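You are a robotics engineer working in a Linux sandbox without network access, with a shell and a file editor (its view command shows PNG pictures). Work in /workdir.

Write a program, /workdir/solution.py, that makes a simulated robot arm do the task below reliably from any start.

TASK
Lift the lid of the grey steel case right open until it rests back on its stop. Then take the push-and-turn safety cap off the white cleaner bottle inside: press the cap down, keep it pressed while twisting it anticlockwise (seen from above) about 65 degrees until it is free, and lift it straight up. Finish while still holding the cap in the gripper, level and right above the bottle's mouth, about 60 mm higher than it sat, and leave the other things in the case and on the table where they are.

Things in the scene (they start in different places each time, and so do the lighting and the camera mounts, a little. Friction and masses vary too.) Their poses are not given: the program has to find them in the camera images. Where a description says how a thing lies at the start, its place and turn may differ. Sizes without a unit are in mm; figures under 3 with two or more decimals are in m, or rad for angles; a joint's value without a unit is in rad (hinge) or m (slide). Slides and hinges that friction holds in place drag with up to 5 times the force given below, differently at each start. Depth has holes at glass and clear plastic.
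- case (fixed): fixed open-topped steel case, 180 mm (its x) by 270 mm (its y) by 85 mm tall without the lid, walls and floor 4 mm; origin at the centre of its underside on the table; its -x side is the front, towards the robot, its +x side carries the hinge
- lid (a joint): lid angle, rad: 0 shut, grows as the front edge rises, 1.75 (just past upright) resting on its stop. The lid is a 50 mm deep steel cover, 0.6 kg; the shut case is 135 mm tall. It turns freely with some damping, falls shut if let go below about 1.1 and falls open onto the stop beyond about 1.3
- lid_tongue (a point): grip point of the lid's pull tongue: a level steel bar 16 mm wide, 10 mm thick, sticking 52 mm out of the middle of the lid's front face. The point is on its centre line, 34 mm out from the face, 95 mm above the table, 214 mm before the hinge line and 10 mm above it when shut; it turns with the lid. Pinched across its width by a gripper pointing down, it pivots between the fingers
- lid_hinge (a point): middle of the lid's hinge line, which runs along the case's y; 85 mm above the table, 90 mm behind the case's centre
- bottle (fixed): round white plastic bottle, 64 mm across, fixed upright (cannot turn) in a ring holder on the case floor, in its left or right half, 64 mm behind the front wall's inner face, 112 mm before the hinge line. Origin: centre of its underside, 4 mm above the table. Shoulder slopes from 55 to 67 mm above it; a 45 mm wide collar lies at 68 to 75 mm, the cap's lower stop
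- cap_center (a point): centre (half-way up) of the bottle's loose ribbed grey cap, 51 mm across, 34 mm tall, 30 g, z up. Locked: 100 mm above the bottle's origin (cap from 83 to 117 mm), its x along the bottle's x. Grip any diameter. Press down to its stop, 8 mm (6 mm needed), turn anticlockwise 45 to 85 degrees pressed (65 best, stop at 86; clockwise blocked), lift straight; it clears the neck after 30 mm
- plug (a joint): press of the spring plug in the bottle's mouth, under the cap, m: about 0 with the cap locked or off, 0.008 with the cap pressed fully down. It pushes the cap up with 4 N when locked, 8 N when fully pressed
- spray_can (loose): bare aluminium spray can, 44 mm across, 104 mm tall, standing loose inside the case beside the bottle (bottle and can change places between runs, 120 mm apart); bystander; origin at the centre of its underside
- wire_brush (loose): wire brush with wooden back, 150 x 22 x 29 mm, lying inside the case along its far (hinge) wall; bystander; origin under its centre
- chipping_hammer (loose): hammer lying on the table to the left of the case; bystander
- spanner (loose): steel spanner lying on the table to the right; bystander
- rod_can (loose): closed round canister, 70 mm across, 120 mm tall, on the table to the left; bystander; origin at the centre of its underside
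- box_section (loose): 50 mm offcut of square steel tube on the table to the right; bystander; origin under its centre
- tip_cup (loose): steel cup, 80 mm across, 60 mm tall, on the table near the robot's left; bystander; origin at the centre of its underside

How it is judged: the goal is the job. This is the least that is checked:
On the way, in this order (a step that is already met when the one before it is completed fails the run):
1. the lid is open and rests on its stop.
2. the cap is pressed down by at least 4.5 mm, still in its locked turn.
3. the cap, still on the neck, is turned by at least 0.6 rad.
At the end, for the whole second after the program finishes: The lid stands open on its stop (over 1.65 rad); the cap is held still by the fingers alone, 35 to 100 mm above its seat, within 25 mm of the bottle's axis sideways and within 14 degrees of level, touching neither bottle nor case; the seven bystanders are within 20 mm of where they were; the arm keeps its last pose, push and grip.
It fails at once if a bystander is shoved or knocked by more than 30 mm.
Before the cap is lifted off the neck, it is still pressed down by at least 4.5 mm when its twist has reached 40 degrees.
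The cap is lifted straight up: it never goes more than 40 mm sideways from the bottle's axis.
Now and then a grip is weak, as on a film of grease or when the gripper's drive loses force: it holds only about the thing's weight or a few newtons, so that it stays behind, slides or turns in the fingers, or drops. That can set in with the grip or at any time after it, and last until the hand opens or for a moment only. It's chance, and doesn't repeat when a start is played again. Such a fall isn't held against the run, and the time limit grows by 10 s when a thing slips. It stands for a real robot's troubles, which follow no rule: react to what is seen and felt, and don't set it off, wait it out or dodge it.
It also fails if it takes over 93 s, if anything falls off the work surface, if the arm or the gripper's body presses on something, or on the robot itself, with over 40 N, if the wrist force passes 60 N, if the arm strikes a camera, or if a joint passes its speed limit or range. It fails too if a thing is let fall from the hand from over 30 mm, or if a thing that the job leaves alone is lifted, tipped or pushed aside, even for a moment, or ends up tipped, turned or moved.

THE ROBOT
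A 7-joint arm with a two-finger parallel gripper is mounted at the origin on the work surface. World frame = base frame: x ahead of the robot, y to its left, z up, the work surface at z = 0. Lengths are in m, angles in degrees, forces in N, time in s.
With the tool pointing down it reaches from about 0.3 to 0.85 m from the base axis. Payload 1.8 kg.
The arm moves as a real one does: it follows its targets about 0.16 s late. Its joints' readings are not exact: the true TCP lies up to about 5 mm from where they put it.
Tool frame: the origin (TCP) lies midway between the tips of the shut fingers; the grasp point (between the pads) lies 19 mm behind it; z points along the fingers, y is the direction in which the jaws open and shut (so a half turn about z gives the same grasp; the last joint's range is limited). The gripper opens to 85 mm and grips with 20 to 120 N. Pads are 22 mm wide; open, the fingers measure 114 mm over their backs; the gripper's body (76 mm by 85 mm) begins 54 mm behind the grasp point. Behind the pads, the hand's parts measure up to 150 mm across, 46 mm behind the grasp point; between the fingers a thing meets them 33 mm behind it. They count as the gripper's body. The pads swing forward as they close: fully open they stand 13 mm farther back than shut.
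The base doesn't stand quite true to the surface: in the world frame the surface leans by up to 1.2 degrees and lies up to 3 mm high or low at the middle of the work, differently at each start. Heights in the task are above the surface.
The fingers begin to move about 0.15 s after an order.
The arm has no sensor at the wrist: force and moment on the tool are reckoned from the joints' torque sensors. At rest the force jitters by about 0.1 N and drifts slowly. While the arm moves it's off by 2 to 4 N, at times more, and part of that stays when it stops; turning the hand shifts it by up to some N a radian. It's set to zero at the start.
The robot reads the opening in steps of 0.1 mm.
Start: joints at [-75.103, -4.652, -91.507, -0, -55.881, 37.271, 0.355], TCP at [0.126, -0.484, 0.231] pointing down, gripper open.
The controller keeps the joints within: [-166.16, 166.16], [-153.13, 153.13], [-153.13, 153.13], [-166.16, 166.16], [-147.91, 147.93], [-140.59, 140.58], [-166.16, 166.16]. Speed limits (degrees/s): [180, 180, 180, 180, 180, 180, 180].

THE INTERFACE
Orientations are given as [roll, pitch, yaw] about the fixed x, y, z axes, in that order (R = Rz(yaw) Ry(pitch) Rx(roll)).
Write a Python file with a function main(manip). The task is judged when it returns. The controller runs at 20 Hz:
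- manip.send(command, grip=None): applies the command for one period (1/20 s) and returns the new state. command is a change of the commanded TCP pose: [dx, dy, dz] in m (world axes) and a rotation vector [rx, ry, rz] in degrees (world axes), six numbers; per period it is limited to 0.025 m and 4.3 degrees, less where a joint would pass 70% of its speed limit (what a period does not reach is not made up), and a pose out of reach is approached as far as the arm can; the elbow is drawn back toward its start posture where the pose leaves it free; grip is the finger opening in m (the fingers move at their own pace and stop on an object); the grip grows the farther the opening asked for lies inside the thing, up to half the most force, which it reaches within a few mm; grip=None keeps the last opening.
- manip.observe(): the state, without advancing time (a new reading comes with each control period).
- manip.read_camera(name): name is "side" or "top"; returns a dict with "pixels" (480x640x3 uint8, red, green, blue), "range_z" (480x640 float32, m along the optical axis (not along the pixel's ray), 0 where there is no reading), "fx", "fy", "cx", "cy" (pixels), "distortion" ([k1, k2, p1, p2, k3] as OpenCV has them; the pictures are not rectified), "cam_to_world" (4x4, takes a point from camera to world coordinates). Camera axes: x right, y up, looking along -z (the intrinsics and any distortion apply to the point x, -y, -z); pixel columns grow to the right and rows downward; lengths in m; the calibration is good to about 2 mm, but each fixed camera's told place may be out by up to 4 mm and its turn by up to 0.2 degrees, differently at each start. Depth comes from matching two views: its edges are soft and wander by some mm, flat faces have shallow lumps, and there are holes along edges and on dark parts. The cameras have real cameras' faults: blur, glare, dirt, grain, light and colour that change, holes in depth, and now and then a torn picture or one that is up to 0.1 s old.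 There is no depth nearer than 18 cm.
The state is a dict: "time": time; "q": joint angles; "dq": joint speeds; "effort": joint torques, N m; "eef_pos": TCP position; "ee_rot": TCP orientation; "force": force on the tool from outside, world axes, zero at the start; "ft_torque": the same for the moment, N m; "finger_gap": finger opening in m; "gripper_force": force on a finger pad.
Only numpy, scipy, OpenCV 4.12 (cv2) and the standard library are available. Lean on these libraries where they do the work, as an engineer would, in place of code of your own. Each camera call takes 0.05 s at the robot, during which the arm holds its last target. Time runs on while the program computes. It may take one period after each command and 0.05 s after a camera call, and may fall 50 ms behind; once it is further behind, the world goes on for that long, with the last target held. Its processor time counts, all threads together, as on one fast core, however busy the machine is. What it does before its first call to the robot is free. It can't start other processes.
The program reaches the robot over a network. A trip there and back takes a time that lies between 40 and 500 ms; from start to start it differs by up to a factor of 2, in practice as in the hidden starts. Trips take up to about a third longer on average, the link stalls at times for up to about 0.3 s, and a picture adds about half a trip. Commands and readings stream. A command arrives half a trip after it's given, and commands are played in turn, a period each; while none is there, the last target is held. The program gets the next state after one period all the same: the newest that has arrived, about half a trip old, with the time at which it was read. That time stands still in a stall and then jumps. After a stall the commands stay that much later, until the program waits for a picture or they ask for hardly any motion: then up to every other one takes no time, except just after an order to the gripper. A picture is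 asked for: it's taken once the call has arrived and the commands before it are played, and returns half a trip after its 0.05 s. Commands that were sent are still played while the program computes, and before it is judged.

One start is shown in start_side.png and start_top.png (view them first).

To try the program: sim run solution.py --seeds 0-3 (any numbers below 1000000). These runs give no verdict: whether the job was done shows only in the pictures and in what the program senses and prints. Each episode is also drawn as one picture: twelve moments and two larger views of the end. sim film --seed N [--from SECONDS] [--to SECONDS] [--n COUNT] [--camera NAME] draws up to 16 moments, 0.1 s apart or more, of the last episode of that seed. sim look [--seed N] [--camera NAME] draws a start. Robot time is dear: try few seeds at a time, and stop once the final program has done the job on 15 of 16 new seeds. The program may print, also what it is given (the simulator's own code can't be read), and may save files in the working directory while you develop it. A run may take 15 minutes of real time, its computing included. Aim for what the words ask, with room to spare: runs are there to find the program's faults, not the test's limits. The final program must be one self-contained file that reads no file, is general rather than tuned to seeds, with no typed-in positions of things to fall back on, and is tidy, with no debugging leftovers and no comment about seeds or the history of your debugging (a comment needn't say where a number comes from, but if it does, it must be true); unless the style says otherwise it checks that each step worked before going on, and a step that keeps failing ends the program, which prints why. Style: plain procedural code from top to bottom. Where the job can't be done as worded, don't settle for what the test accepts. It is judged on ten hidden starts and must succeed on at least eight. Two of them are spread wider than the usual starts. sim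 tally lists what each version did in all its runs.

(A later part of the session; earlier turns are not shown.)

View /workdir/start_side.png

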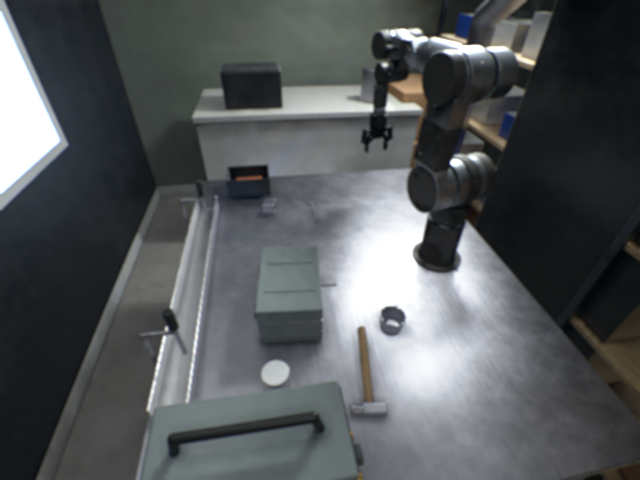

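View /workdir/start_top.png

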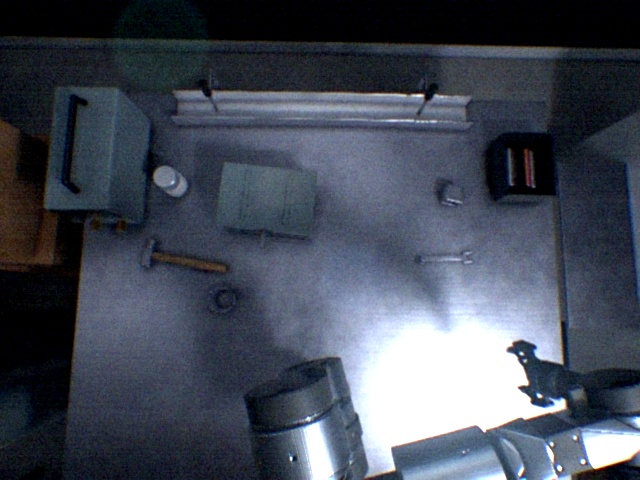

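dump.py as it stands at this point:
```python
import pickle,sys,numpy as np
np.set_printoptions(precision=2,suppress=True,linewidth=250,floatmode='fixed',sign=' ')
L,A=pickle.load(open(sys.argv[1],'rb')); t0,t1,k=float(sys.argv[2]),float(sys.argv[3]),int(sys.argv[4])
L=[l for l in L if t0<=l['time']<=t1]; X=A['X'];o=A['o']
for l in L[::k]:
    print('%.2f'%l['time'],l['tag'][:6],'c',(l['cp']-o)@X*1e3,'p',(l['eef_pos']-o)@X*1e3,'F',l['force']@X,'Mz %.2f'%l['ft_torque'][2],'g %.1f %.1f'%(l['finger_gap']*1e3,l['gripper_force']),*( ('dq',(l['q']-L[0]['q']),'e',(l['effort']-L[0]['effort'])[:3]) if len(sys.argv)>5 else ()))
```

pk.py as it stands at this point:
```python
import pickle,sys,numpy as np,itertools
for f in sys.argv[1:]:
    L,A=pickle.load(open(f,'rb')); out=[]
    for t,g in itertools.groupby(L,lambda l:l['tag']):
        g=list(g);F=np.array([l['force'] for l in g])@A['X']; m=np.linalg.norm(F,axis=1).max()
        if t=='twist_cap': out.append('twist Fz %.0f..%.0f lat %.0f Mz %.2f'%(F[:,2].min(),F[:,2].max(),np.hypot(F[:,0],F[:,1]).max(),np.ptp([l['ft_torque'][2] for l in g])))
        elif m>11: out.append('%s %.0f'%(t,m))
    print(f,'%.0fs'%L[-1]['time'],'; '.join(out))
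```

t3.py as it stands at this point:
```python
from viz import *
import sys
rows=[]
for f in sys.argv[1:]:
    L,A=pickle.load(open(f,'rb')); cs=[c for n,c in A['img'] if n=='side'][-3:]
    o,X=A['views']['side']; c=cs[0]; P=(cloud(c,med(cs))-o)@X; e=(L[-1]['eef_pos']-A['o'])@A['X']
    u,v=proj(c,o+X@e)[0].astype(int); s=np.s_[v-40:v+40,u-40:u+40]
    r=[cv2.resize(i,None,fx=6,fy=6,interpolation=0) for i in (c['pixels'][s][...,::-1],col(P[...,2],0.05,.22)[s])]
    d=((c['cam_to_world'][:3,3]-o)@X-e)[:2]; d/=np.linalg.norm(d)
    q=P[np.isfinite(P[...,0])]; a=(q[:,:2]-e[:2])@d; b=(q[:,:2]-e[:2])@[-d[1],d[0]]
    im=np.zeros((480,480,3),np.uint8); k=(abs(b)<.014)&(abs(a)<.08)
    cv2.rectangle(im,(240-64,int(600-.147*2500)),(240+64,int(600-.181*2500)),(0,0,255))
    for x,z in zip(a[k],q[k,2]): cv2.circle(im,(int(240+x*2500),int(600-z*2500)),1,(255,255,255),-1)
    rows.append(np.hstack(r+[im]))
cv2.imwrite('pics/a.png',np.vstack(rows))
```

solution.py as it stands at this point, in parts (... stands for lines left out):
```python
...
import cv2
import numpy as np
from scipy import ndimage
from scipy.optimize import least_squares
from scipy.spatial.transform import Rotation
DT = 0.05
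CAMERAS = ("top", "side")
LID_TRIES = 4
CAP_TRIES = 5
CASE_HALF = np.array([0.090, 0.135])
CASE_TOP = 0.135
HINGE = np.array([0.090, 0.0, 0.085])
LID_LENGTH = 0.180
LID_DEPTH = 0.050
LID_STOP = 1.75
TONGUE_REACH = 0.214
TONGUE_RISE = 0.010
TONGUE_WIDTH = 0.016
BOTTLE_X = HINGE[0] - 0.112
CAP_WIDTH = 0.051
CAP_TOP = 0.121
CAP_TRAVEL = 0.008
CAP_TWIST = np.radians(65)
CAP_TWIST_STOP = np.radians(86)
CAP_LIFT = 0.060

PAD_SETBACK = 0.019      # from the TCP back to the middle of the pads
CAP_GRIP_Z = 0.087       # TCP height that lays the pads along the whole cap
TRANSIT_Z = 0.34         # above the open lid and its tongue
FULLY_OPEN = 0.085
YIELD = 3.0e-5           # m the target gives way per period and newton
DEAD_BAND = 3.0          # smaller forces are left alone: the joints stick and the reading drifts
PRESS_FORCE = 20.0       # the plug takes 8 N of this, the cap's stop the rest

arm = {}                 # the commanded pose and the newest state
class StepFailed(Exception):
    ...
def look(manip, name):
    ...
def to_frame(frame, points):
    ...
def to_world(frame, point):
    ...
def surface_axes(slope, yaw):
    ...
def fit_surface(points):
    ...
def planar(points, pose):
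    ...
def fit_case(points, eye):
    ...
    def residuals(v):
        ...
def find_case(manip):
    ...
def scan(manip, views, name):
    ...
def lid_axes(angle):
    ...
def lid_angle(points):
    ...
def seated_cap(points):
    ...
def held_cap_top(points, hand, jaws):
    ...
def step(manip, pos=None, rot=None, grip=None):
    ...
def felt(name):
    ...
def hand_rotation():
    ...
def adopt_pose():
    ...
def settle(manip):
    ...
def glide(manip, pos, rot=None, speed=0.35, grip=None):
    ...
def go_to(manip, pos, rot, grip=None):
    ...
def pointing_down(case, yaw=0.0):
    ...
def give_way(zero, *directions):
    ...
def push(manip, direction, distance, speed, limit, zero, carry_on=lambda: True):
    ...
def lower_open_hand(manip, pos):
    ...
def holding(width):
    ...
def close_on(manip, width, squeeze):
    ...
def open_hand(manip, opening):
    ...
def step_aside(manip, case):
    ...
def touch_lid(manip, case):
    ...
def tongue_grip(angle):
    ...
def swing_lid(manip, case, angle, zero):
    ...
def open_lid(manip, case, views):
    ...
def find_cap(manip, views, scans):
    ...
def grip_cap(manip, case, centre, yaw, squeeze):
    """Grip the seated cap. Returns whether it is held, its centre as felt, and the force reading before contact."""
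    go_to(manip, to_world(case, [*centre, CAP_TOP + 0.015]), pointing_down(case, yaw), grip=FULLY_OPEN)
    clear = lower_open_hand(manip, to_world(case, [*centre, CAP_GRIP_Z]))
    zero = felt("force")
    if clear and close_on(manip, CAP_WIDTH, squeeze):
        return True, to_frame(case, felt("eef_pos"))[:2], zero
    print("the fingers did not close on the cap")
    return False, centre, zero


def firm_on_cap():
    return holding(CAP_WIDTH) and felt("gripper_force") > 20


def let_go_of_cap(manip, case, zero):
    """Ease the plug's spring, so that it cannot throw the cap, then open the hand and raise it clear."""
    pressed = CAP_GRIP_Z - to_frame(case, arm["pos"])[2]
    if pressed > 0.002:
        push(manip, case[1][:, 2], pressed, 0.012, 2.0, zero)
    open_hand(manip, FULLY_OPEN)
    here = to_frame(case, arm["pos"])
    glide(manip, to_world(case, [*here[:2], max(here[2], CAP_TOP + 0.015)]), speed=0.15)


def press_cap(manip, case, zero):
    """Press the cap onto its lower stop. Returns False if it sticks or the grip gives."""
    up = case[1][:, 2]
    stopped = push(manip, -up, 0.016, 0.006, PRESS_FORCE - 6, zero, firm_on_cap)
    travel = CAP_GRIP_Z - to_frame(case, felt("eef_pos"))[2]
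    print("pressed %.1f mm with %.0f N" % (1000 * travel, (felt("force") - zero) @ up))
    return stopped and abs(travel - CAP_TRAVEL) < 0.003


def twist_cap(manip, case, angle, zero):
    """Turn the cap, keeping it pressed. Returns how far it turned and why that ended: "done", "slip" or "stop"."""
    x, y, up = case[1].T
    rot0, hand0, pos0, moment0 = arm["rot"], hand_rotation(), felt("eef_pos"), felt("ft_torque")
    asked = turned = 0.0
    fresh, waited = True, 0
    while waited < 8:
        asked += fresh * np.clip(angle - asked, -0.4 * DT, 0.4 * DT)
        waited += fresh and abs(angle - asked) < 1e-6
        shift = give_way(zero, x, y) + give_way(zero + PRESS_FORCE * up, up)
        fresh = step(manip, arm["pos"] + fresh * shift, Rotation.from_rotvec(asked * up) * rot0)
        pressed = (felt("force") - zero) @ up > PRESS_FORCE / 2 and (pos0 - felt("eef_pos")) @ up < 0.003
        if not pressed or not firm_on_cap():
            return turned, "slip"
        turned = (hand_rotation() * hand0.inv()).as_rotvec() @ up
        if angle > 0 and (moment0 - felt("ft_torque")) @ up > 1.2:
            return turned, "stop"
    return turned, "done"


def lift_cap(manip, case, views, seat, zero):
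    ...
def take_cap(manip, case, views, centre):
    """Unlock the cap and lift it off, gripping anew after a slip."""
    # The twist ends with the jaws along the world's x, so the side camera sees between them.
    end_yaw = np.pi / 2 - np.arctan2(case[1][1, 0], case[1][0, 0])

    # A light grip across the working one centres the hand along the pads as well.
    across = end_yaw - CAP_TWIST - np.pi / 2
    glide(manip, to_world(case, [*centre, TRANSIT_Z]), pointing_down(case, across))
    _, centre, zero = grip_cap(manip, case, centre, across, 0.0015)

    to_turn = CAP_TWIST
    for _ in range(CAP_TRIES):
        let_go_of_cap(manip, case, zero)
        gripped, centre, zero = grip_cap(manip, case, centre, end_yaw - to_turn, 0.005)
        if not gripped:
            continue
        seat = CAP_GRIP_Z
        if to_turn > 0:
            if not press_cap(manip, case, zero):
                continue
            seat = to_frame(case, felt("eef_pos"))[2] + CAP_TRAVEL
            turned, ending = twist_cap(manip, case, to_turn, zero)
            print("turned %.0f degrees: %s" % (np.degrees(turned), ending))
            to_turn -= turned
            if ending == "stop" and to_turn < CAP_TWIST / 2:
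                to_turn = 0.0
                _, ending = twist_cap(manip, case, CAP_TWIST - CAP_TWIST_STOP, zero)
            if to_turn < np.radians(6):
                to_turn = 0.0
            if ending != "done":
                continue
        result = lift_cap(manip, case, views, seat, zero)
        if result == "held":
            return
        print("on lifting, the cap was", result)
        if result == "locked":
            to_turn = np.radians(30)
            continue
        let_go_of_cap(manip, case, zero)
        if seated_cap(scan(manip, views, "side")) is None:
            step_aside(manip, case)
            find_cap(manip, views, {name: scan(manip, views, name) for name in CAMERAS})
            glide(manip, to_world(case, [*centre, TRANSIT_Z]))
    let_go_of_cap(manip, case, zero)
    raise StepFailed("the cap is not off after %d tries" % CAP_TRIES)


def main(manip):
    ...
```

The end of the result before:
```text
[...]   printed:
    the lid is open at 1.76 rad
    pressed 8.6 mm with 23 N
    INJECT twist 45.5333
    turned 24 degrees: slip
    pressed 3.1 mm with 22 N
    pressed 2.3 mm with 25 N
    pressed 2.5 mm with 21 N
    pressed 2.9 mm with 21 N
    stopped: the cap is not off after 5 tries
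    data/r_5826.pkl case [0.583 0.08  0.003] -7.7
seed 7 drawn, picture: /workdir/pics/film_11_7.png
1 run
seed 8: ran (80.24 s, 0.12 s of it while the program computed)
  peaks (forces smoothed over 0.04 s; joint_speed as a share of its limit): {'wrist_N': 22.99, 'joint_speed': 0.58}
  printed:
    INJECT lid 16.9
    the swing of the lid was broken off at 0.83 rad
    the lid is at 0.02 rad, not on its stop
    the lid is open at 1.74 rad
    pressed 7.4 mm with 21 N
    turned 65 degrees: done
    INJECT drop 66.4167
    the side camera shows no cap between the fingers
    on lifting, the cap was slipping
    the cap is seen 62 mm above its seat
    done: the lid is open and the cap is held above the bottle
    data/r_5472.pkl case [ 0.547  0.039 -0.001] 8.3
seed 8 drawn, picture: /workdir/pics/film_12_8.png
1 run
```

```bash
cd /workdir; python plot.py data/r_5826.pkl 40 65; python dump.py data/r_5826.pkl 45 56 5
```

View /workdir/pics/a.png

```text
45.05 twist_ c [-19.61 -57.77  77.22] p [-16.70 -57.14  80.67] F [-5.91  3.53 23.73] Mz 0.13 g 49.0 63.5
45.30 twist_ c [-19.61 -57.56  77.23] p [-16.71 -56.78  80.64] F [-4.92  6.22 23.80] Mz 0.03 g 49.0 63.5
45.53 twist_ c [-19.62 -57.03  77.39] p [-16.91 -56.79  80.62] F [-6.18  6.66 23.43] Mz 0.08 g 49.0 63.7
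45.81 twist_ c [-19.63 -56.60  77.44] p [-17.00 -57.00  80.61] F [-5.86  4.72 25.00] Mz 0.09 g 49.0 63.7
46.06 let_go c [-19.63 -56.55  78.69] p [-19.48 -60.06  74.93] F [-2.19 -2.18  0.63] Mz 0.20 g 51.3 0.7
46.30 let_go c [-19.63 -56.55  78.69] p [-19.49 -59.33  74.97] F [-1.99 -2.74 -0.78] Mz 0.18 g 51.3 1.0
46.56 let_go c [-19.63 -56.55  78.69] p [-19.70 -58.42  75.05] F [ 0.37 -3.71 -2.02] Mz 0.13 g 51.3 1.8
46.77 let_go c [-19.63 -56.55  78.69] p [-20.20 -57.42  75.25] F [ 0.87 -3.95 -4.60] Mz 0.17 g 51.3 2.1
47.05 open_h c [-19.63 -56.55  78.69] p [-19.99 -56.84  77.01] F [-1.35 -3.30 -4.30] Mz 0.22 g 51.3 1.5
47.30 open_h c [-19.63 -56.55  78.69] p [-20.56 -55.70  77.94] F [-3.09 -1.07  0.91] Mz 0.23 g 76.9 0.0
47.56 let_go c [-19.63 -56.55  86.17] p [-20.59 -55.67  77.93] F [-2.83 -0.65  0.21] Mz 0.21 g 85.0 0.0
47.80 let_go c [-19.63 -56.55 118.97] p [-20.60 -55.52  84.70] F [-2.92 -0.89 -1.08] Mz 0.20 g 85.0 0.0
48.05 let_go c [-19.63 -56.55 138.16] p [-18.64 -54.59 117.04] F [-1.88 -0.02 -0.52] Mz 0.12 g 85.0 0.0
48.29 grip_c c [-18.81 -57.22 138.16] p [-18.87 -54.25 135.87] F [-2.27 -1.56 -0.00] Mz 0.20 g 85.0 0.0
48.55 grip_c c [-18.81 -57.22 138.16] p [-19.11 -55.75 137.25] F [-2.97 -0.11  0.23] Mz 0.21 g 85.0 0.0
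48.81 grip_c c [-18.81 -57.22 138.16] p [-18.71 -56.86 137.56] F [-2.65 -0.65  1.22] Mz 0.19 g 85.0 0.0
49.05 grip_c c [-18.81 -57.22 138.16] p [-18.55 -57.28 137.66] F [-2.47 -0.41  0.93] Mz 0.17 g 85.0 0.0
49.30 grip_c c [-18.81 -57.22 138.16] p [-18.52 -57.36 137.68] F [-2.51 -0.35  0.74] Mz 0.17 g 85.0 0.0
49.55 lower_ c [-18.81 -57.22 128.36] p [-18.55 -57.47 137.70] F [-2.44 -0.43  0.43] Mz 0.17 g 85.0 0.0
49.79 lower_ c [-18.81 -57.22 118.56] p [-17.15 -57.32 132.49] F [-0.64 -0.42  0.64] Mz 0.08 g 85.0 0.0
50.06 lower_ c [-18.81 -57.22 108.76] p [-18.60 -57.83 119.24] F [-3.79 -1.36 -0.05] Mz 0.27 g 85.0 0.0
50.31 lower_ c [-18.81 -57.22  98.96] p [-18.61 -58.00 109.11] F [-2.79 -0.13  1.44] Mz 0.20 g 85.0 0.0
50.55 lower_ c [-18.81 -57.22  89.16] p [-18.57 -58.18  99.54] F [-2.59  0.13 -0.26] Mz 0.18 g 85.0 0.0
50.80 lower_ c [-18.81 -57.22  89.16] p [-18.80 -58.40  89.91] F [-3.53 -0.05 -0.47] Mz 0.25 g 85.0 0.0
51.03 lower_ c [-18.81 -57.22  89.16] p [-18.35 -58.35  88.75] F [-2.99 -0.15  0.72] Mz 0.22 g 85.0 0.0
51.30 close_ c [-18.81 -57.22  89.16] p [-18.61 -57.89  88.60] F [-3.20 -0.69  1.30] Mz 0.22 g 85.0 0.0
51.55 close_ c [-18.81 -57.22  89.16] p [-18.62 -57.40  88.65] F [-2.88 -0.31  1.00] Mz 0.20 g 64.4 0.0
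51.79 close_ c [-18.81 -57.22  89.16] p [-18.60 -57.30  88.68] F [-2.67 -0.08  1.22] Mz 0.19 g 59.4 0.0
52.05 close_ c [-18.81 -57.22  89.16] p [-18.63 -57.29  88.66] F [-2.66 -0.67  1.05] Mz 0.20 g 54.1 0.0
52.30 close_ c [-18.81 -57.22  89.16] p [-19.20 -56.83  88.95] F [-5.61  0.69  5.41] Mz 0.25 g 49.6 27.1
52.55 close_ c [-18.81 -57.22  89.16] p [-18.96 -56.90  89.12] F [-5.27 -0.13  6.72] Mz 0.24 g 48.9 61.5
52.81 press_ c [-18.81 -57.22  88.86] p [-18.96 -56.91  89.13] F [-5.60  0.12  6.11] Mz 0.24 g 48.9 61.5
53.05 press_ c [-18.81 -57.22  87.36] p [-18.96 -56.90  89.14] F [-5.35  0.17  5.96] Mz 0.25 g 48.9 61.5
53.30 press_ c [-18.81 -57.22  85.86] p [-18.96 -56.91  88.31] F [-6.07  0.21  7.06] Mz 0.28 g 48.9 61.6
53.55 press_ c [-18.81 -57.22  84.36] p [-18.97 -56.91  86.91] F [-5.97  0.59  8.25] Mz 0.26 g 48.9 61.7
53.78 press_ c [-18.81 -57.22  82.86] p [-18.94 -56.91  86.17] F [-7.66  0.03 12.09] Mz 0.34 g 48.9 62.1
54.04 press_ c [-18.81 -57.22  81.96] p [-18.91 -56.90  86.09] F [-9.06 -0.03 18.84] Mz 0.33 g 48.9 62.8
54.30 press_ c [-18.81 -57.22  81.96] p [-18.90 -56.92  86.06] F [-10.10  -0.10  22.71] Mz 0.35 g 48.9 63.2
54.56 let_go c [-18.81 -57.22  84.36] p [-18.92 -56.91  86.05] F [-10.12  -0.09  22.87] Mz 0.35 g 48.9 63.2
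54.81 let_go c [-18.81 -57.22  87.36] p [-18.91 -56.91  86.06] F [-10.30  -0.19  22.69] Mz 0.35 g 48.9 63.2
55.05 let_go c [-18.81 -57.22  89.16] p [-18.90 -56.91  86.07] F [-9.94 -0.17 22.40] Mz 0.34 g 48.9 63.2
55.30 let_go c [-18.81 -57.22  89.16] p [-18.92 -56.90  86.11] F [-8.28  0.10 17.04] Mz 0.34 g 48.9 62.9
55.55 open_h c [-18.81 -57.22  89.16] p [-18.91 -56.91  86.11] F [-8.01  0.18 16.50] Mz 0.33 g 48.9 62.8
55.80 open_h c [-18.81 -57.22  89.16] p [-20.59 -57.56  83.41] F [-4.56 -1.40 -1.32] Mz 0.22 g 61.9 0.0
```

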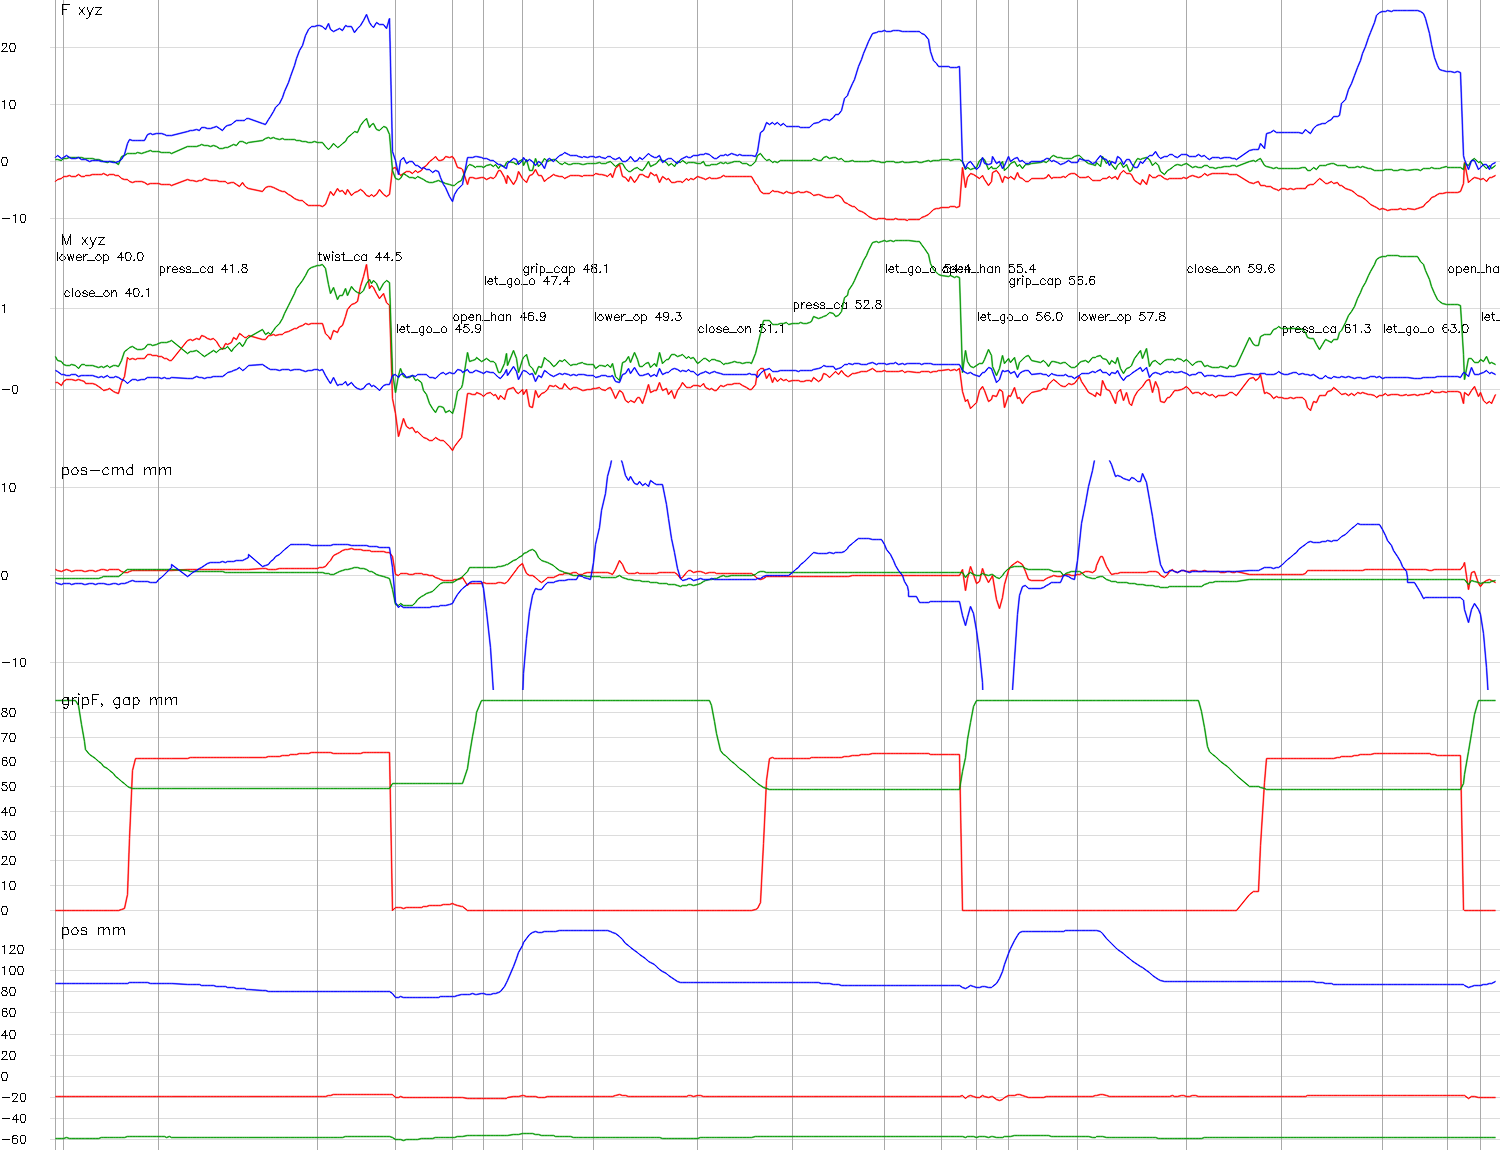

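```bash
cd /workdir; python - <<'E'
s=open('solution.py').read()
def rep(a,b):
    global s
    assert s.count(a)==1,a
    s=s.replace(a,b)
rep("def press_cap(manip, case, zero):","def press_cap(manip, case, least_travel, zero):")
rep("abs(travel - CAP_TRAVEL) < 0.003","least_travel < travel < CAP_TRAVEL + 0.003")
rep('''    to_turn = CAP_TWIST
''','''    to_turn, least_travel = CAP_TWIST, CAP_TRAVEL - 0.003
''')
rep('''press_cap(manip, case, zero):
                continue
''','''press_cap(manip, case, least_travel, zero):
                continue
            least_travel = -0.002    # a part-turned cap is kept down by its lugs
''')
rep("pressed, 0.012, 2.0, zero)","pressed + 0.004, 0.012, 2.0, zero)")
open('solution.py','w').write(s)
E
cat solution.py wrap.py f_head.py f1.py > dev1.py; sim run dev1.py --seeds 7; python pk.py data/r_5826.pkl;  python plot.py $(ls -t data/r_*|head -1) 44; cp pics/a.png pics/b.png; python t3.py $(ls -t data/r_*|head -2) data/r_5578.pkl
```

View /workdir/pics/b.png

View /workdir/pics/a.png

```text
seed 7: ran (88.81 s, 0.24 s of it while the program computed)
  peaks (forces smoothed over 0.04 s; joint_speed as a share of its limit): {'wrist_N': 29.3, 'joint_speed': 0.59}
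  printed:
    the lid is open at 1.76 rad
    pressed 7.3 mm with 24 N
    INJECT twist 45.6667
    turned 24 degrees: slip
    pressed 2.3 mm with 21 N
    turned 12 degrees: slip
    pressed 8.5 mm with 21 N
    turned 29 degrees: done
    INJECT weaktop 71.125
    the cap is seen 61 mm above its seat
    on lifting, the cap was slipping
    the cap is seen 61 mm above its seat
    done: the lid is open and the cap is held above the bottle
    data/r_5826.pkl case [0.583 0.08  0.003] -7.7
seed 7 drawn, picture: /workdir/pics/film_13_7.png
1 run
data/r_5826.pkl 87s touch_lid 20; open_lid 13; close_on 14; swing_lid 14; press_cap 26; twist Fz 3..30 lat 9 Mz 0.32; press_cap 24; twist Fz 7..25 lat 10 Mz 0.33; let_go_of_cap 13; press_cap 22; twist Fz 20..28 lat 10 Mz 0.24; lift_cap 22
```

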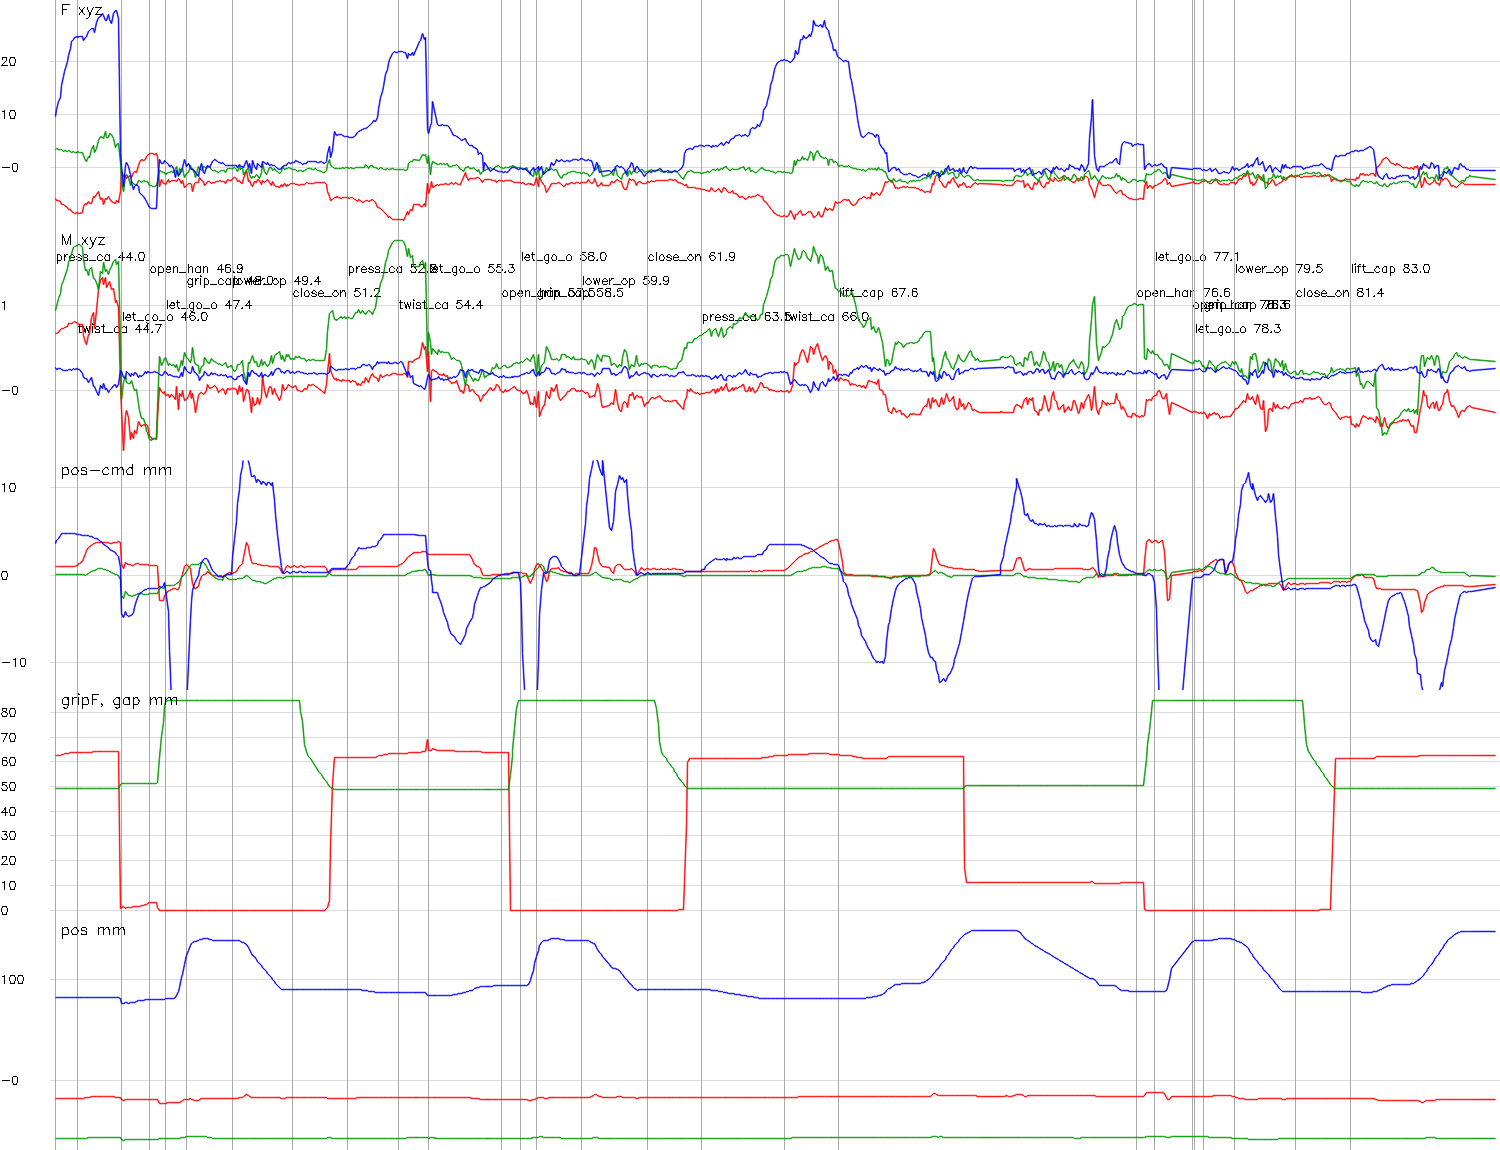

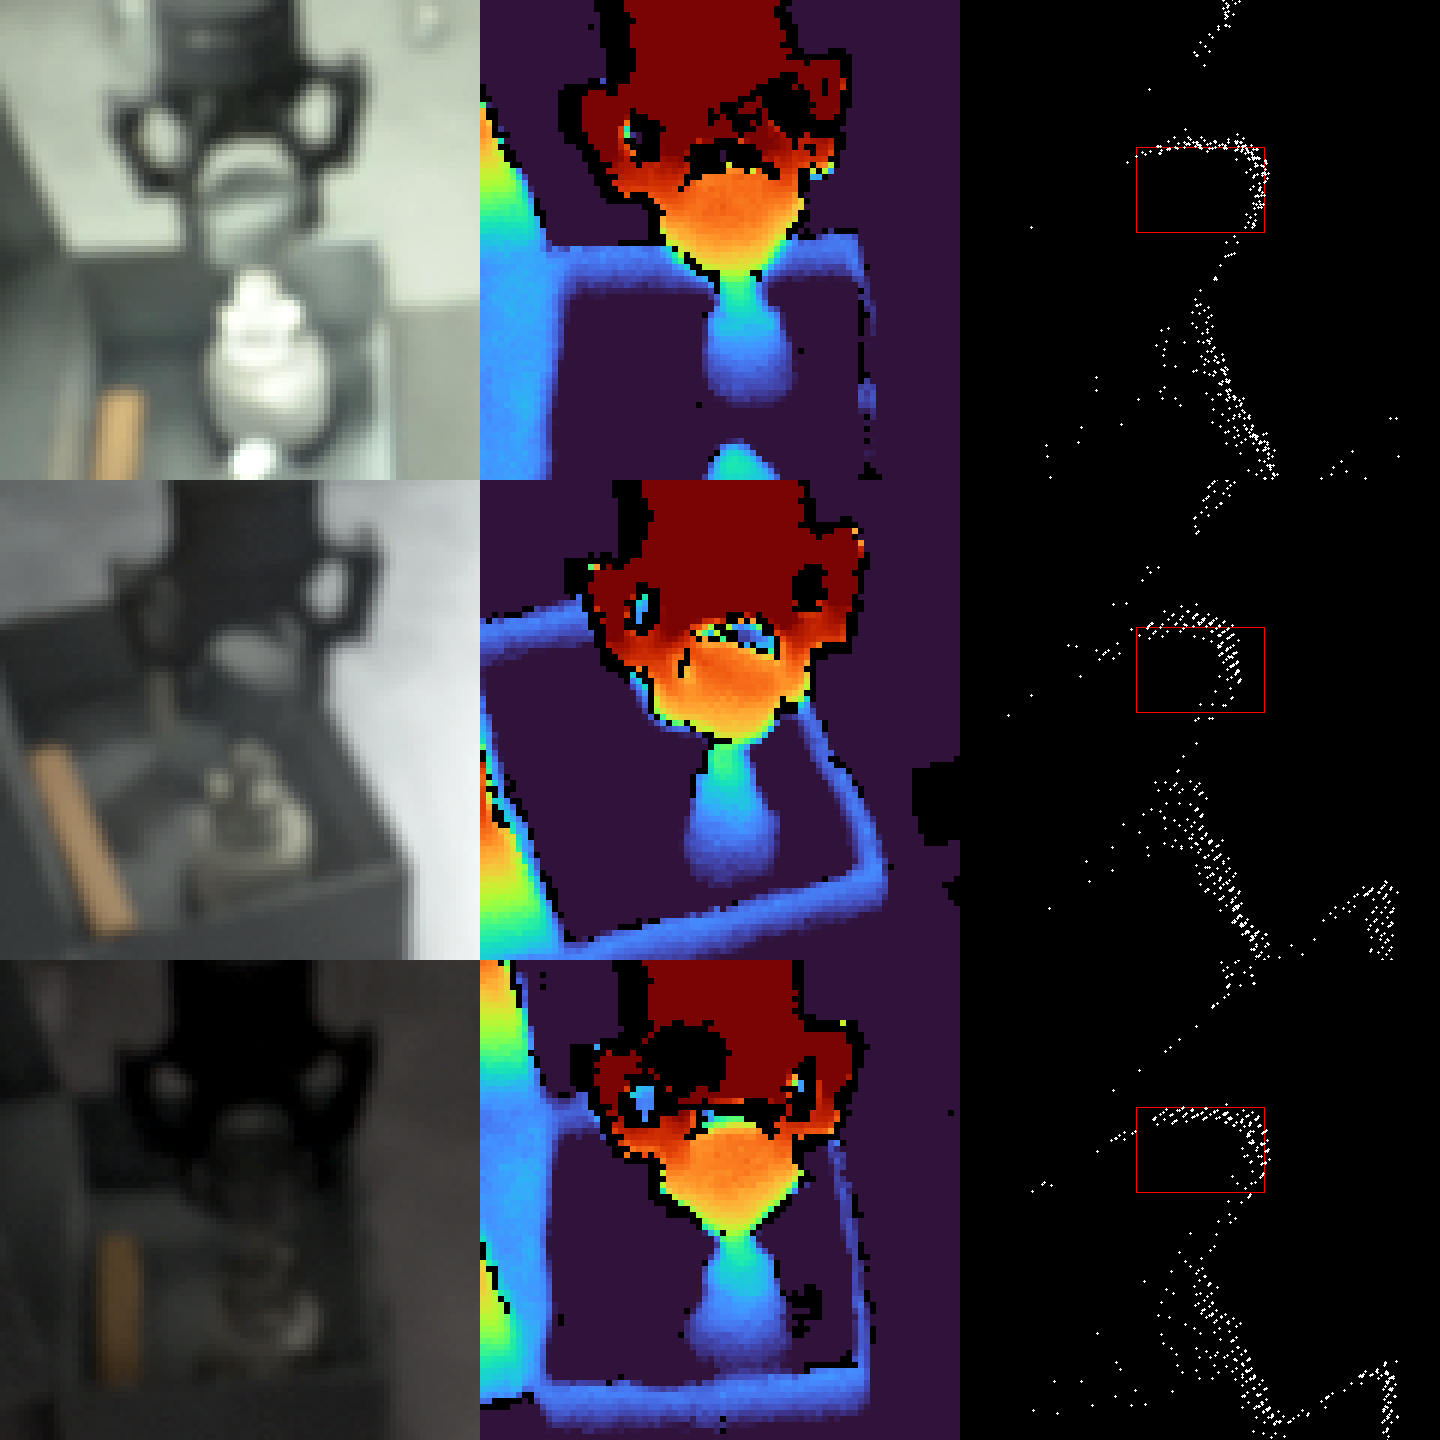

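```bash
cd /workdir; python - <<'E'
s=open('solution.py').read()
def rep(a,b):
    global s
    assert s.count(a)==1,a
    s=s.replace(a,b)
rep('''    go_to(manip, to_world(case, [*centre, CAP_TOP + 0.015]), pointing_down(case, yaw), grip=FULLY_OPEN)
    clear = lower_open_hand(manip, to_world(case, [*centre, CAP_GRIP_Z]))
    zero''','''    pos, rot = to_world(case, [*centre, CAP_GRIP_Z]), pointing_down(case, yaw)
    clear = True
    if np.linalg.norm(pos - arm["pos"]) < 0.015:    # the open fingers are around the cap already
        go_to(manip, pos, rot)
        settle(manip)
    else:
        go_to(manip, to_world(case, [*centre, CAP_HOVER_Z]), rot, grip=FULLY_OPEN)
        clear = lower_open_hand(manip, pos)
    zero''')
rep('''TRANSIT_Z = ''','''CAP_HOVER_Z = 0.136      # TCP height that clears the seated cap
TRANSIT_Z = ''')
rep(''', then open the hand and raise it clear."""''',''', then open the hand."""''')
rep('''    here = to_frame(case, arm["pos"])
    glide(manip, to_world(case, [*here[:2], max(here[2], CAP_TOP + 0.015)]), speed=0.15)
''','')
rep('''        let_go_of_cap(manip, case, zero)
        if seated_cap(''','''        let_go_of_cap(manip, case, zero)
        glide(manip, to_world(case, [*centre, CAP_GRIP_Z + CAP_LIFT]), speed=0.15)
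        settle(manip)
        if seated_cap(''')
rep('''            return turned, "slip"
''','''            return (turned + asked) / 2, "slip"    # it may or may not have followed the last commands
''')
rep('''        if not pressed or not firm_on_cap():
''','''        if not (pressed and firm_on_cap()):
''')
open('solution.py','w').write(s)
E
cat solution.py wrap.py f_head.py f1.py > dev1.py; sim run dev1.py --seeds 9; python pk.py $(ls -t data/r_*|head -1); sed -n '185,520p' solution.py
```

```text
seed 9: ran (76.04 s, 0.13 s of it while the program computed)
  peaks (forces smoothed over 0.04 s; joint_speed as a share of its limit): {'wrist_N': 25.4, 'joint_speed': 0.58}
  printed:
    the lid is open at 1.74 rad
    pressed 8.5 mm with 21 N
    INJECT twist 44.925
    turned 28 degrees: slip
    pressed 2.5 mm with 20 N
    turned 36 degrees: done
    INJECT weaktop 57.475
    the cap is seen 58 mm above its seat
    on lifting, the cap was slipping
    the cap is seen 58 mm above its seat
    done: the lid is open and the cap is held above the bottle
    data/r_6106.pkl case [ 0.611 -0.096 -0.006] 8.0
seed 9 drawn, picture: /workdir/pics/film_14_9.png
1 run
data/r_6106.pkl 75s touch_lid 16; open_lid 16; swing_lid 18; open_hand 19; press_cap 20; twist Fz 3..20 lat 5 Mz 0.19; press_cap 21; twist Fz 17..25 lat 9 Mz 0.36; lift_cap 27
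    if max(scores) < 300:
        raise StepFailed("the cameras do not show the lid")
    return angles[np.argmax(scores)]


def seated_cap(points):
    """Case-frame (x, y) of the cap on the bottle, or None. The spray can is lower and ends in a point."""
    p = points[(abs(points[:, 2] - CAP_TOP) < 0.008) & (abs(points[:, 0] - BOTTLE_X) < 0.04)]
    p = max(p[p[:, 1] > 0], p[p[:, 1] < 0], key=len)[:, :2]
    if len(p) < 60:
        return None
    p = p[np.linalg.norm(p - np.median(p, axis=0), axis=1) < 0.7 * CAP_WIDTH]
    low, high = np.percentile(p, [3, 97], axis=0)
    return (low + high) / 2 if (high - low).min() > 0.6 * CAP_WIDTH else None


def held_cap_top(points, hand, jaws):
    """Height of the top of the cap between the fingers, or None. The TCP and the jaws' direction are in the case frame."""
    p = points - hand
    between = (abs(p @ jaws) < 0.012) & (np.hypot(p[:, 0], p[:, 1]) < 0.035) & (p[:, 2] < 0.045)
    heights = points[between & (points[:, 2] > CAP_TOP + 0.005), 2]
    return np.percentile(heights, 80) if len(heights) > 25 else None


# ---------------------------------------------------------------- moving

def step(manip, pos=None, rot=None, grip=None):
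    """Command one period. Returns whether a new state came back."""
    pos = arm["pos"] if pos is None else pos
    rot = arm["rot"] if rot is None else rot
    state = manip.send(np.r_[pos - arm["pos"], (rot * arm["rot"].inv()).as_rotvec(degrees=True)], grip)
    fresh = state["time"] > arm["state"]["time"]
    arm.update(pos=pos, rot=rot, state=state)
    return fresh


def felt(name):
    return np.array(arm["state"][name])


def hand_rotation():
    return Rotation.from_euler("xyz", felt("ee_rot"), degrees=True)


def adopt_pose():
    """Count further commands from where the arm, at rest and touching nothing, really is."""
    arm.update(pos=felt("eef_pos"), rot=hand_rotation())


def settle(manip):
    """Hold the target until the arm and the fingers have caught up and stand still."""
    recent = []
    for _ in range(50):
        if step(manip):
            recent.append(np.r_[felt("eef_pos"), felt("finger_gap"), 0.001 * felt("q")[-1]])
            if len(recent) >= 8 and np.ptp(recent[-4:], axis=0).max() < 0.00025:
                break


def glide(manip, pos, rot=None, speed=0.35, grip=None):
    """A smooth straight move with the given top speed."""
    pos0, rot0 = arm["pos"], arm["rot"]
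    turn = np.zeros(3) if rot is None else (rot * rot0.inv()).as_rotvec()
    duration = np.pi / 2 * max(np.linalg.norm(pos - pos0) / speed, np.linalg.norm(turn) / 1.3, 0.15)
    for phase in np.linspace(0, np.pi, int(duration / DT) + 2)[1:]:
        share = (1 - np.cos(phase)) / 2
        step(manip, pos0 + share * (pos - pos0), Rotation.from_rotvec(share * turn) * rot0, grip)
        grip = None


def go_to(manip, pos, rot, grip=None):
    """A move through free space that ends on the pose as the arm reads it."""
    glide(manip, pos, rot, grip=grip)
    settle(manip)
    adopt_pose()
    if np.linalg.norm(pos - arm["pos"]) > 0.03:
        raise StepFailed("the arm cannot reach %s" % np.round(pos, 3))
    glide(manip, pos, rot)


def pointing_down(case, yaw=0.0):
    """Hand orientation square to the table; at yaw 0 the jaws close along the case's y."""
    return Rotation.from_matrix(case[1]) * Rotation.from_euler("xz", [np.pi, yaw])


def give_way(zero, *directions):
    """This period's shift of the target that eases the outside force along the directions."""
    force = np.array(directions) @ (felt("force") - zero)
    excess = force - np.clip(force, -DEAD_BAND, DEAD_BAND)
    return np.clip(YIELD * excess, -0.0005, 0.0005) @ np.array(directions)


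def push(manip, direction, distance, speed, limit, zero, carry_on=lambda: True):
    """Advance while carry_on() holds. Returns whether a force over the limit, still there at rest, was met in time."""
    start, fresh = arm["pos"], True
    while carry_on():
        at_end = (arm["pos"] - start) @ direction >= distance
        if at_end or (zero - felt("force")) @ direction > limit:
            settle(manip)
            if (zero - felt("force")) @ direction > limit:
                return True
            if at_end:
                return False
        fresh = step(manip, arm["pos"] + fresh * speed * DT * direction)
    return False


def lower_open_hand(manip, pos):
    """Bring the open fingers down around a thing. Returns False if they land on something."""
    start = arm["pos"]
    steps = int(np.linalg.norm(pos - start) / (0.04 * DT)) + 1
    for share in np.linspace(0, 1, steps + 1)[1:]:
        while not step(manip, start + share * (pos - start)):
            pass
        if felt("gripper_force") > 3:
            break
    else:
        settle(manip)
    if felt("gripper_force") > 3:
        glide(manip, start)
        return False
    return True


def holding(width):
    return felt("gripper_force") > 0.1 and abs(felt("finger_gap") - width) < 0.004


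def close_on(manip, width, squeeze):
    """Close on a fixed thing, letting it centre the hand between the jaws. Returns whether it is held."""
    zero, jaws = felt("force"), arm["rot"].apply([0, 1, 0])
    for opening in np.arange(min(felt("finger_gap"), width + 0.016), width - squeeze, -0.001):
        step(manip, arm["pos"] + give_way(zero, jaws), grip=opening)
    step(manip, grip=width - squeeze)
    waited = 0
    for _ in range(50):
        waited += step(manip, arm["pos"] + give_way(zero, jaws))
        if waited >= 10 and holding(width) and abs((felt("force") - zero) @ jaws) < DEAD_BAND + 2:
            break
    return holding(width)


def open_hand(manip, opening):
    step(manip, grip=opening)
    for _ in range(40):
        step(manip)
        if felt("finger_gap") > opening - 0.003:
            return
    raise StepFailed("the fingers do not open")


def step_aside(manip, case):
    """Take the arm out of both cameras' view of the case."""
    bearing = np.arctan2(case[0][1], case[0][0]) - np.radians(35)
    glide(manip, np.r_[arm["pos"][:2], TRANSIT_Z])
    glide(manip, np.array([0.48 * np.cos(bearing), 0.48 * np.sin(bearing), TRANSIT_Z]), pointing_down(case))
    settle(manip)
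    adopt_pose()


# ---------------------------------------------------------------- the lid

def touch_lid(manip, case):
    """Feel for the top of the shut lid. Returns the case frame with its height put right."""
    up = case[1][:, 2]
    go_to(manip, to_world(case, [-0.06, 0, CASE_TOP + 0.05]), pointing_down(case), grip=0.0)
    glide(manip, to_world(case, [-0.06, 0, CASE_TOP + 0.02]))
    settle(manip)
    if not push(manip, -up, 0.04, 0.010, 5.0, felt("force")):
        raise StepFailed("no lid is felt where the cameras show it")
    error = to_frame(case, felt("eef_pos"))[2] - CASE_TOP
    glide(manip, arm["pos"] + 0.03 * up)
    return case[0] + error * up, case[1]


def tongue_grip(angle):
    """Case-frame TCP position that has the tongue between the pads."""
    along, out = lid_axes(angle)
    return HINGE + TONGUE_REACH * along + TONGUE_RISE * out - [0, 0, PAD_SETBACK]


def swing_lid(manip, case, angle, zero):
    """Carry the pinched tongue from the angle over to the stop, or until the grip is lost."""
    axes, end = case[1], LID_STOP - 0.05
    phases = np.linspace(0, np.pi, int(max(end - angle, 0.4) / 0.3 / DT))
    angles = angle + (end - angle) * (1 - np.cos(phases)) / 2
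    for before, after in zip(angles, angles[1:]):
        ahead = axes @ (tongue_grip(after) - tongue_grip(before))
        step(manip, arm["pos"] + ahead + give_way(zero, axes @ lid_axes(after)[0], axes[:, 1]))
        if not holding(TONGUE_WIDTH) or np.linalg.norm(felt("force") - zero) > 30:
            print("the swing of the lid was broken off at %.2f rad" % after)
            return
    settle(manip)
    push(manip, axes @ lid_axes(LID_STOP)[1], 0.022, 0.009, 4.0, felt("force"))


def open_lid(manip, case, views):
    """Open the lid onto its stop. Returns the case frame, centred on the tongue, and scans of the open case."""
    angle = 0.0
    for _ in range(LID_TRIES):
        go_to(manip, to_world(case, tongue_grip(angle) + [0, 0, 0.06]), pointing_down(case), grip=0.05)
        if lower_open_hand(manip, to_world(case, tongue_grip(angle))):
            zero = felt("force")
            if close_on(manip, TONGUE_WIDTH, 0.0015):
                case = to_world(case, [0, to_frame(case, felt("eef_pos"))[1], 0]), case[1]
                swing_lid(manip, case, angle, zero)
            open_hand(manip, 0.05)
            glide(manip, arm["pos"] + case[1] @ [-0.03, 0, 0.045])
        step_aside(manip, case)
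        scans = {name: scan(manip, views, name) for name in CAMERAS}
        angle = lid_angle(np.vstack(list(scans.values())))
        if angle > LID_STOP - 0.09:
            print("the lid is open at %.2f rad" % angle)
            return case, scans
        print("the lid is at %.2f rad, not on its stop" % angle)
        if angle < 0.1:
            angle = 0.0
        glide(manip, to_world(case, np.r_[tongue_grip(angle)[:2], TRANSIT_Z]))
    raise StepFailed("the lid is not on its stop after %d tries" % LID_TRIES)


# ---------------------------------------------------------------- the cap

def find_cap(manip, views, scans):
    """Case-frame (x, y) of the seated cap, from the top camera if it shows it."""
    for _ in range(3):
        for name in CAMERAS:
            centre = seated_cap(scans[name])
            if centre is not None:
                return centre
        scans = {name: scan(manip, views, name) for name in CAMERAS}
    raise StepFailed("no cap is seen sitting on the bottle")


def grip_cap(manip, case, centre, yaw, squeeze):
    """Grip the seated cap. Returns whether it is held, its centre as felt, and the force reading before contact."""
    pos, rot = to_world(case, [*centre, CAP_GRIP_Z]), pointing_down(case, yaw)
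    clear = True
    if np.linalg.norm(pos - arm["pos"]) < 0.015:    # the open fingers are around the cap already
        go_to(manip, pos, rot)
        settle(manip)
    else:
        go_to(manip, to_world(case, [*centre, CAP_HOVER_Z]), rot, grip=FULLY_OPEN)
        clear = lower_open_hand(manip, pos)
    zero = felt("force")
    if clear and close_on(manip, CAP_WIDTH, squeeze):
        return True, to_frame(case, felt("eef_pos"))[:2], zero
    print("the fingers did not close on the cap")
    return False, centre, zero


def firm_on_cap():
    return holding(CAP_WIDTH) and felt("gripper_force") > 20


def let_go_of_cap(manip, case, zero):
    """Ease the plug's spring, so that it cannot throw the cap, then open the hand."""
    pressed = CAP_GRIP_Z - to_frame(case, arm["pos"])[2]
    if pressed > 0.002:
        push(manip, case[1][:, 2], pressed + 0.004, 0.012, 2.0, zero)
    open_hand(manip, FULLY_OPEN)


def press_cap(manip, case, least_travel, zero):
    """Press the cap onto its lower stop. Returns False if it sticks or the grip gives."""
    up = case[1][:, 2]
    stopped = push(manip, -up, 0.016, 0.006, PRESS_FORCE - 6, zero, firm_on_cap)
    travel = CAP_GRIP_Z - to_frame(case, felt("eef_pos"))[2]
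    print("pressed %.1f mm with %.0f N" % (1000 * travel, (felt("force") - zero) @ up))
    return stopped and least_travel < travel < CAP_TRAVEL + 0.003


def twist_cap(manip, case, angle, zero):
    """Turn the cap, keeping it pressed. Returns how far it turned and why that ended: "done", "slip" or "stop"."""
    x, y, up = case[1].T
    rot0, hand0, pos0, moment0 = arm["rot"], hand_rotation(), felt("eef_pos"), felt("ft_torque")
    asked = turned = 0.0
    fresh, waited = True, 0
    while waited < 8:
        asked += fresh * np.clip(angle - asked, -0.4 * DT, 0.4 * DT)
        waited += fresh and abs(angle - asked) < 1e-6
        shift = give_way(zero, x, y) + give_way(zero + PRESS_FORCE * up, up)
        fresh = step(manip, arm["pos"] + fresh * shift, Rotation.from_rotvec(asked * up) * rot0)
        pressed = (felt("force") - zero) @ up > PRESS_FORCE / 2 and (pos0 - felt("eef_pos")) @ up < 0.003
        if not (pressed and firm_on_cap()):
            return (turned + asked) / 2, "slip"    # it may or may not have followed the last commands
        turned = (hand_rotation() * hand0.inv()).as_rotvec() @ up
        if angle > 0 and (moment0 - felt("ft_torque")) @ up > 1.2:
            return turned, "stop"
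    return turned, "done"


def lift_cap(manip, case, views, seat, zero):
    """Lift the cap from its seat (a TCP height) and check that it came. Returns "held", "locked" or "slipping"."""
    *axis, height = to_frame(case, felt("eef_pos"))
    glide(manip, to_world(case, [*axis, height + 0.001]))
    if push(manip, case[1][:, 2], seat + 0.006 - height, 0.012, 9.0, zero):
        glide(manip, to_world(case, [*axis, seat]))
        return "locked"

    # If the cap slides a little in the fingers, the hand rises by as much.
    slid = 0.0
    while firm_on_cap() and slid < 0.018:
        glide(manip, to_world(case, [*axis, seat + CAP_LIFT + slid]), speed=0.05)
        settle(manip)
        jaws = hand_rotation().apply([0, 1, 0]) @ case[1]
        top = held_cap_top(scan(manip, views, "side"), to_frame(case, felt("eef_pos")), jaws)
        step(manip)
        if top is None:
            print("the side camera shows no cap between the fingers")
            shortfall = 0.0
        else:
            print("the cap is seen %.0f mm above its seat" % (1000 * (top - CAP_TOP)))
            shortfall = max(CAP_TOP + CAP_LIFT - top, 0.0)
        if shortfall < 0.007 and firm_on_cap():
            return "held"
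        slid += shortfall

    # A cap that is held weakly or only by its rim goes back on the bottle for a new grip.
    if holding(CAP_WIDTH):
        push(manip, -case[1][:, 2], to_frame(case, arm["pos"])[2] - seat - slid, 0.02, 7.0, felt("force"))
    return "slipping"


def take_cap(manip, case, views, centre):
    """Unlock the cap and lift it off, gripping anew after a slip."""
    # The twist ends with the jaws along the world's x, so the side camera sees between them.
    end_yaw = np.pi / 2 - np.arctan2(case[1][1, 0], case[1][0, 0])

    # A light grip across the working one centres the hand along the pads as well.
    across = end_yaw - CAP_TWIST - np.pi / 2
    glide(manip, to_world(case, [*centre, TRANSIT_Z]), pointing_down(case, across))
    _, centre, zero = grip_cap(manip, case, centre, across, 0.0015)

    to_turn, least_travel = CAP_TWIST, CAP_TRAVEL - 0.003
    for _ in range(CAP_TRIES):
```

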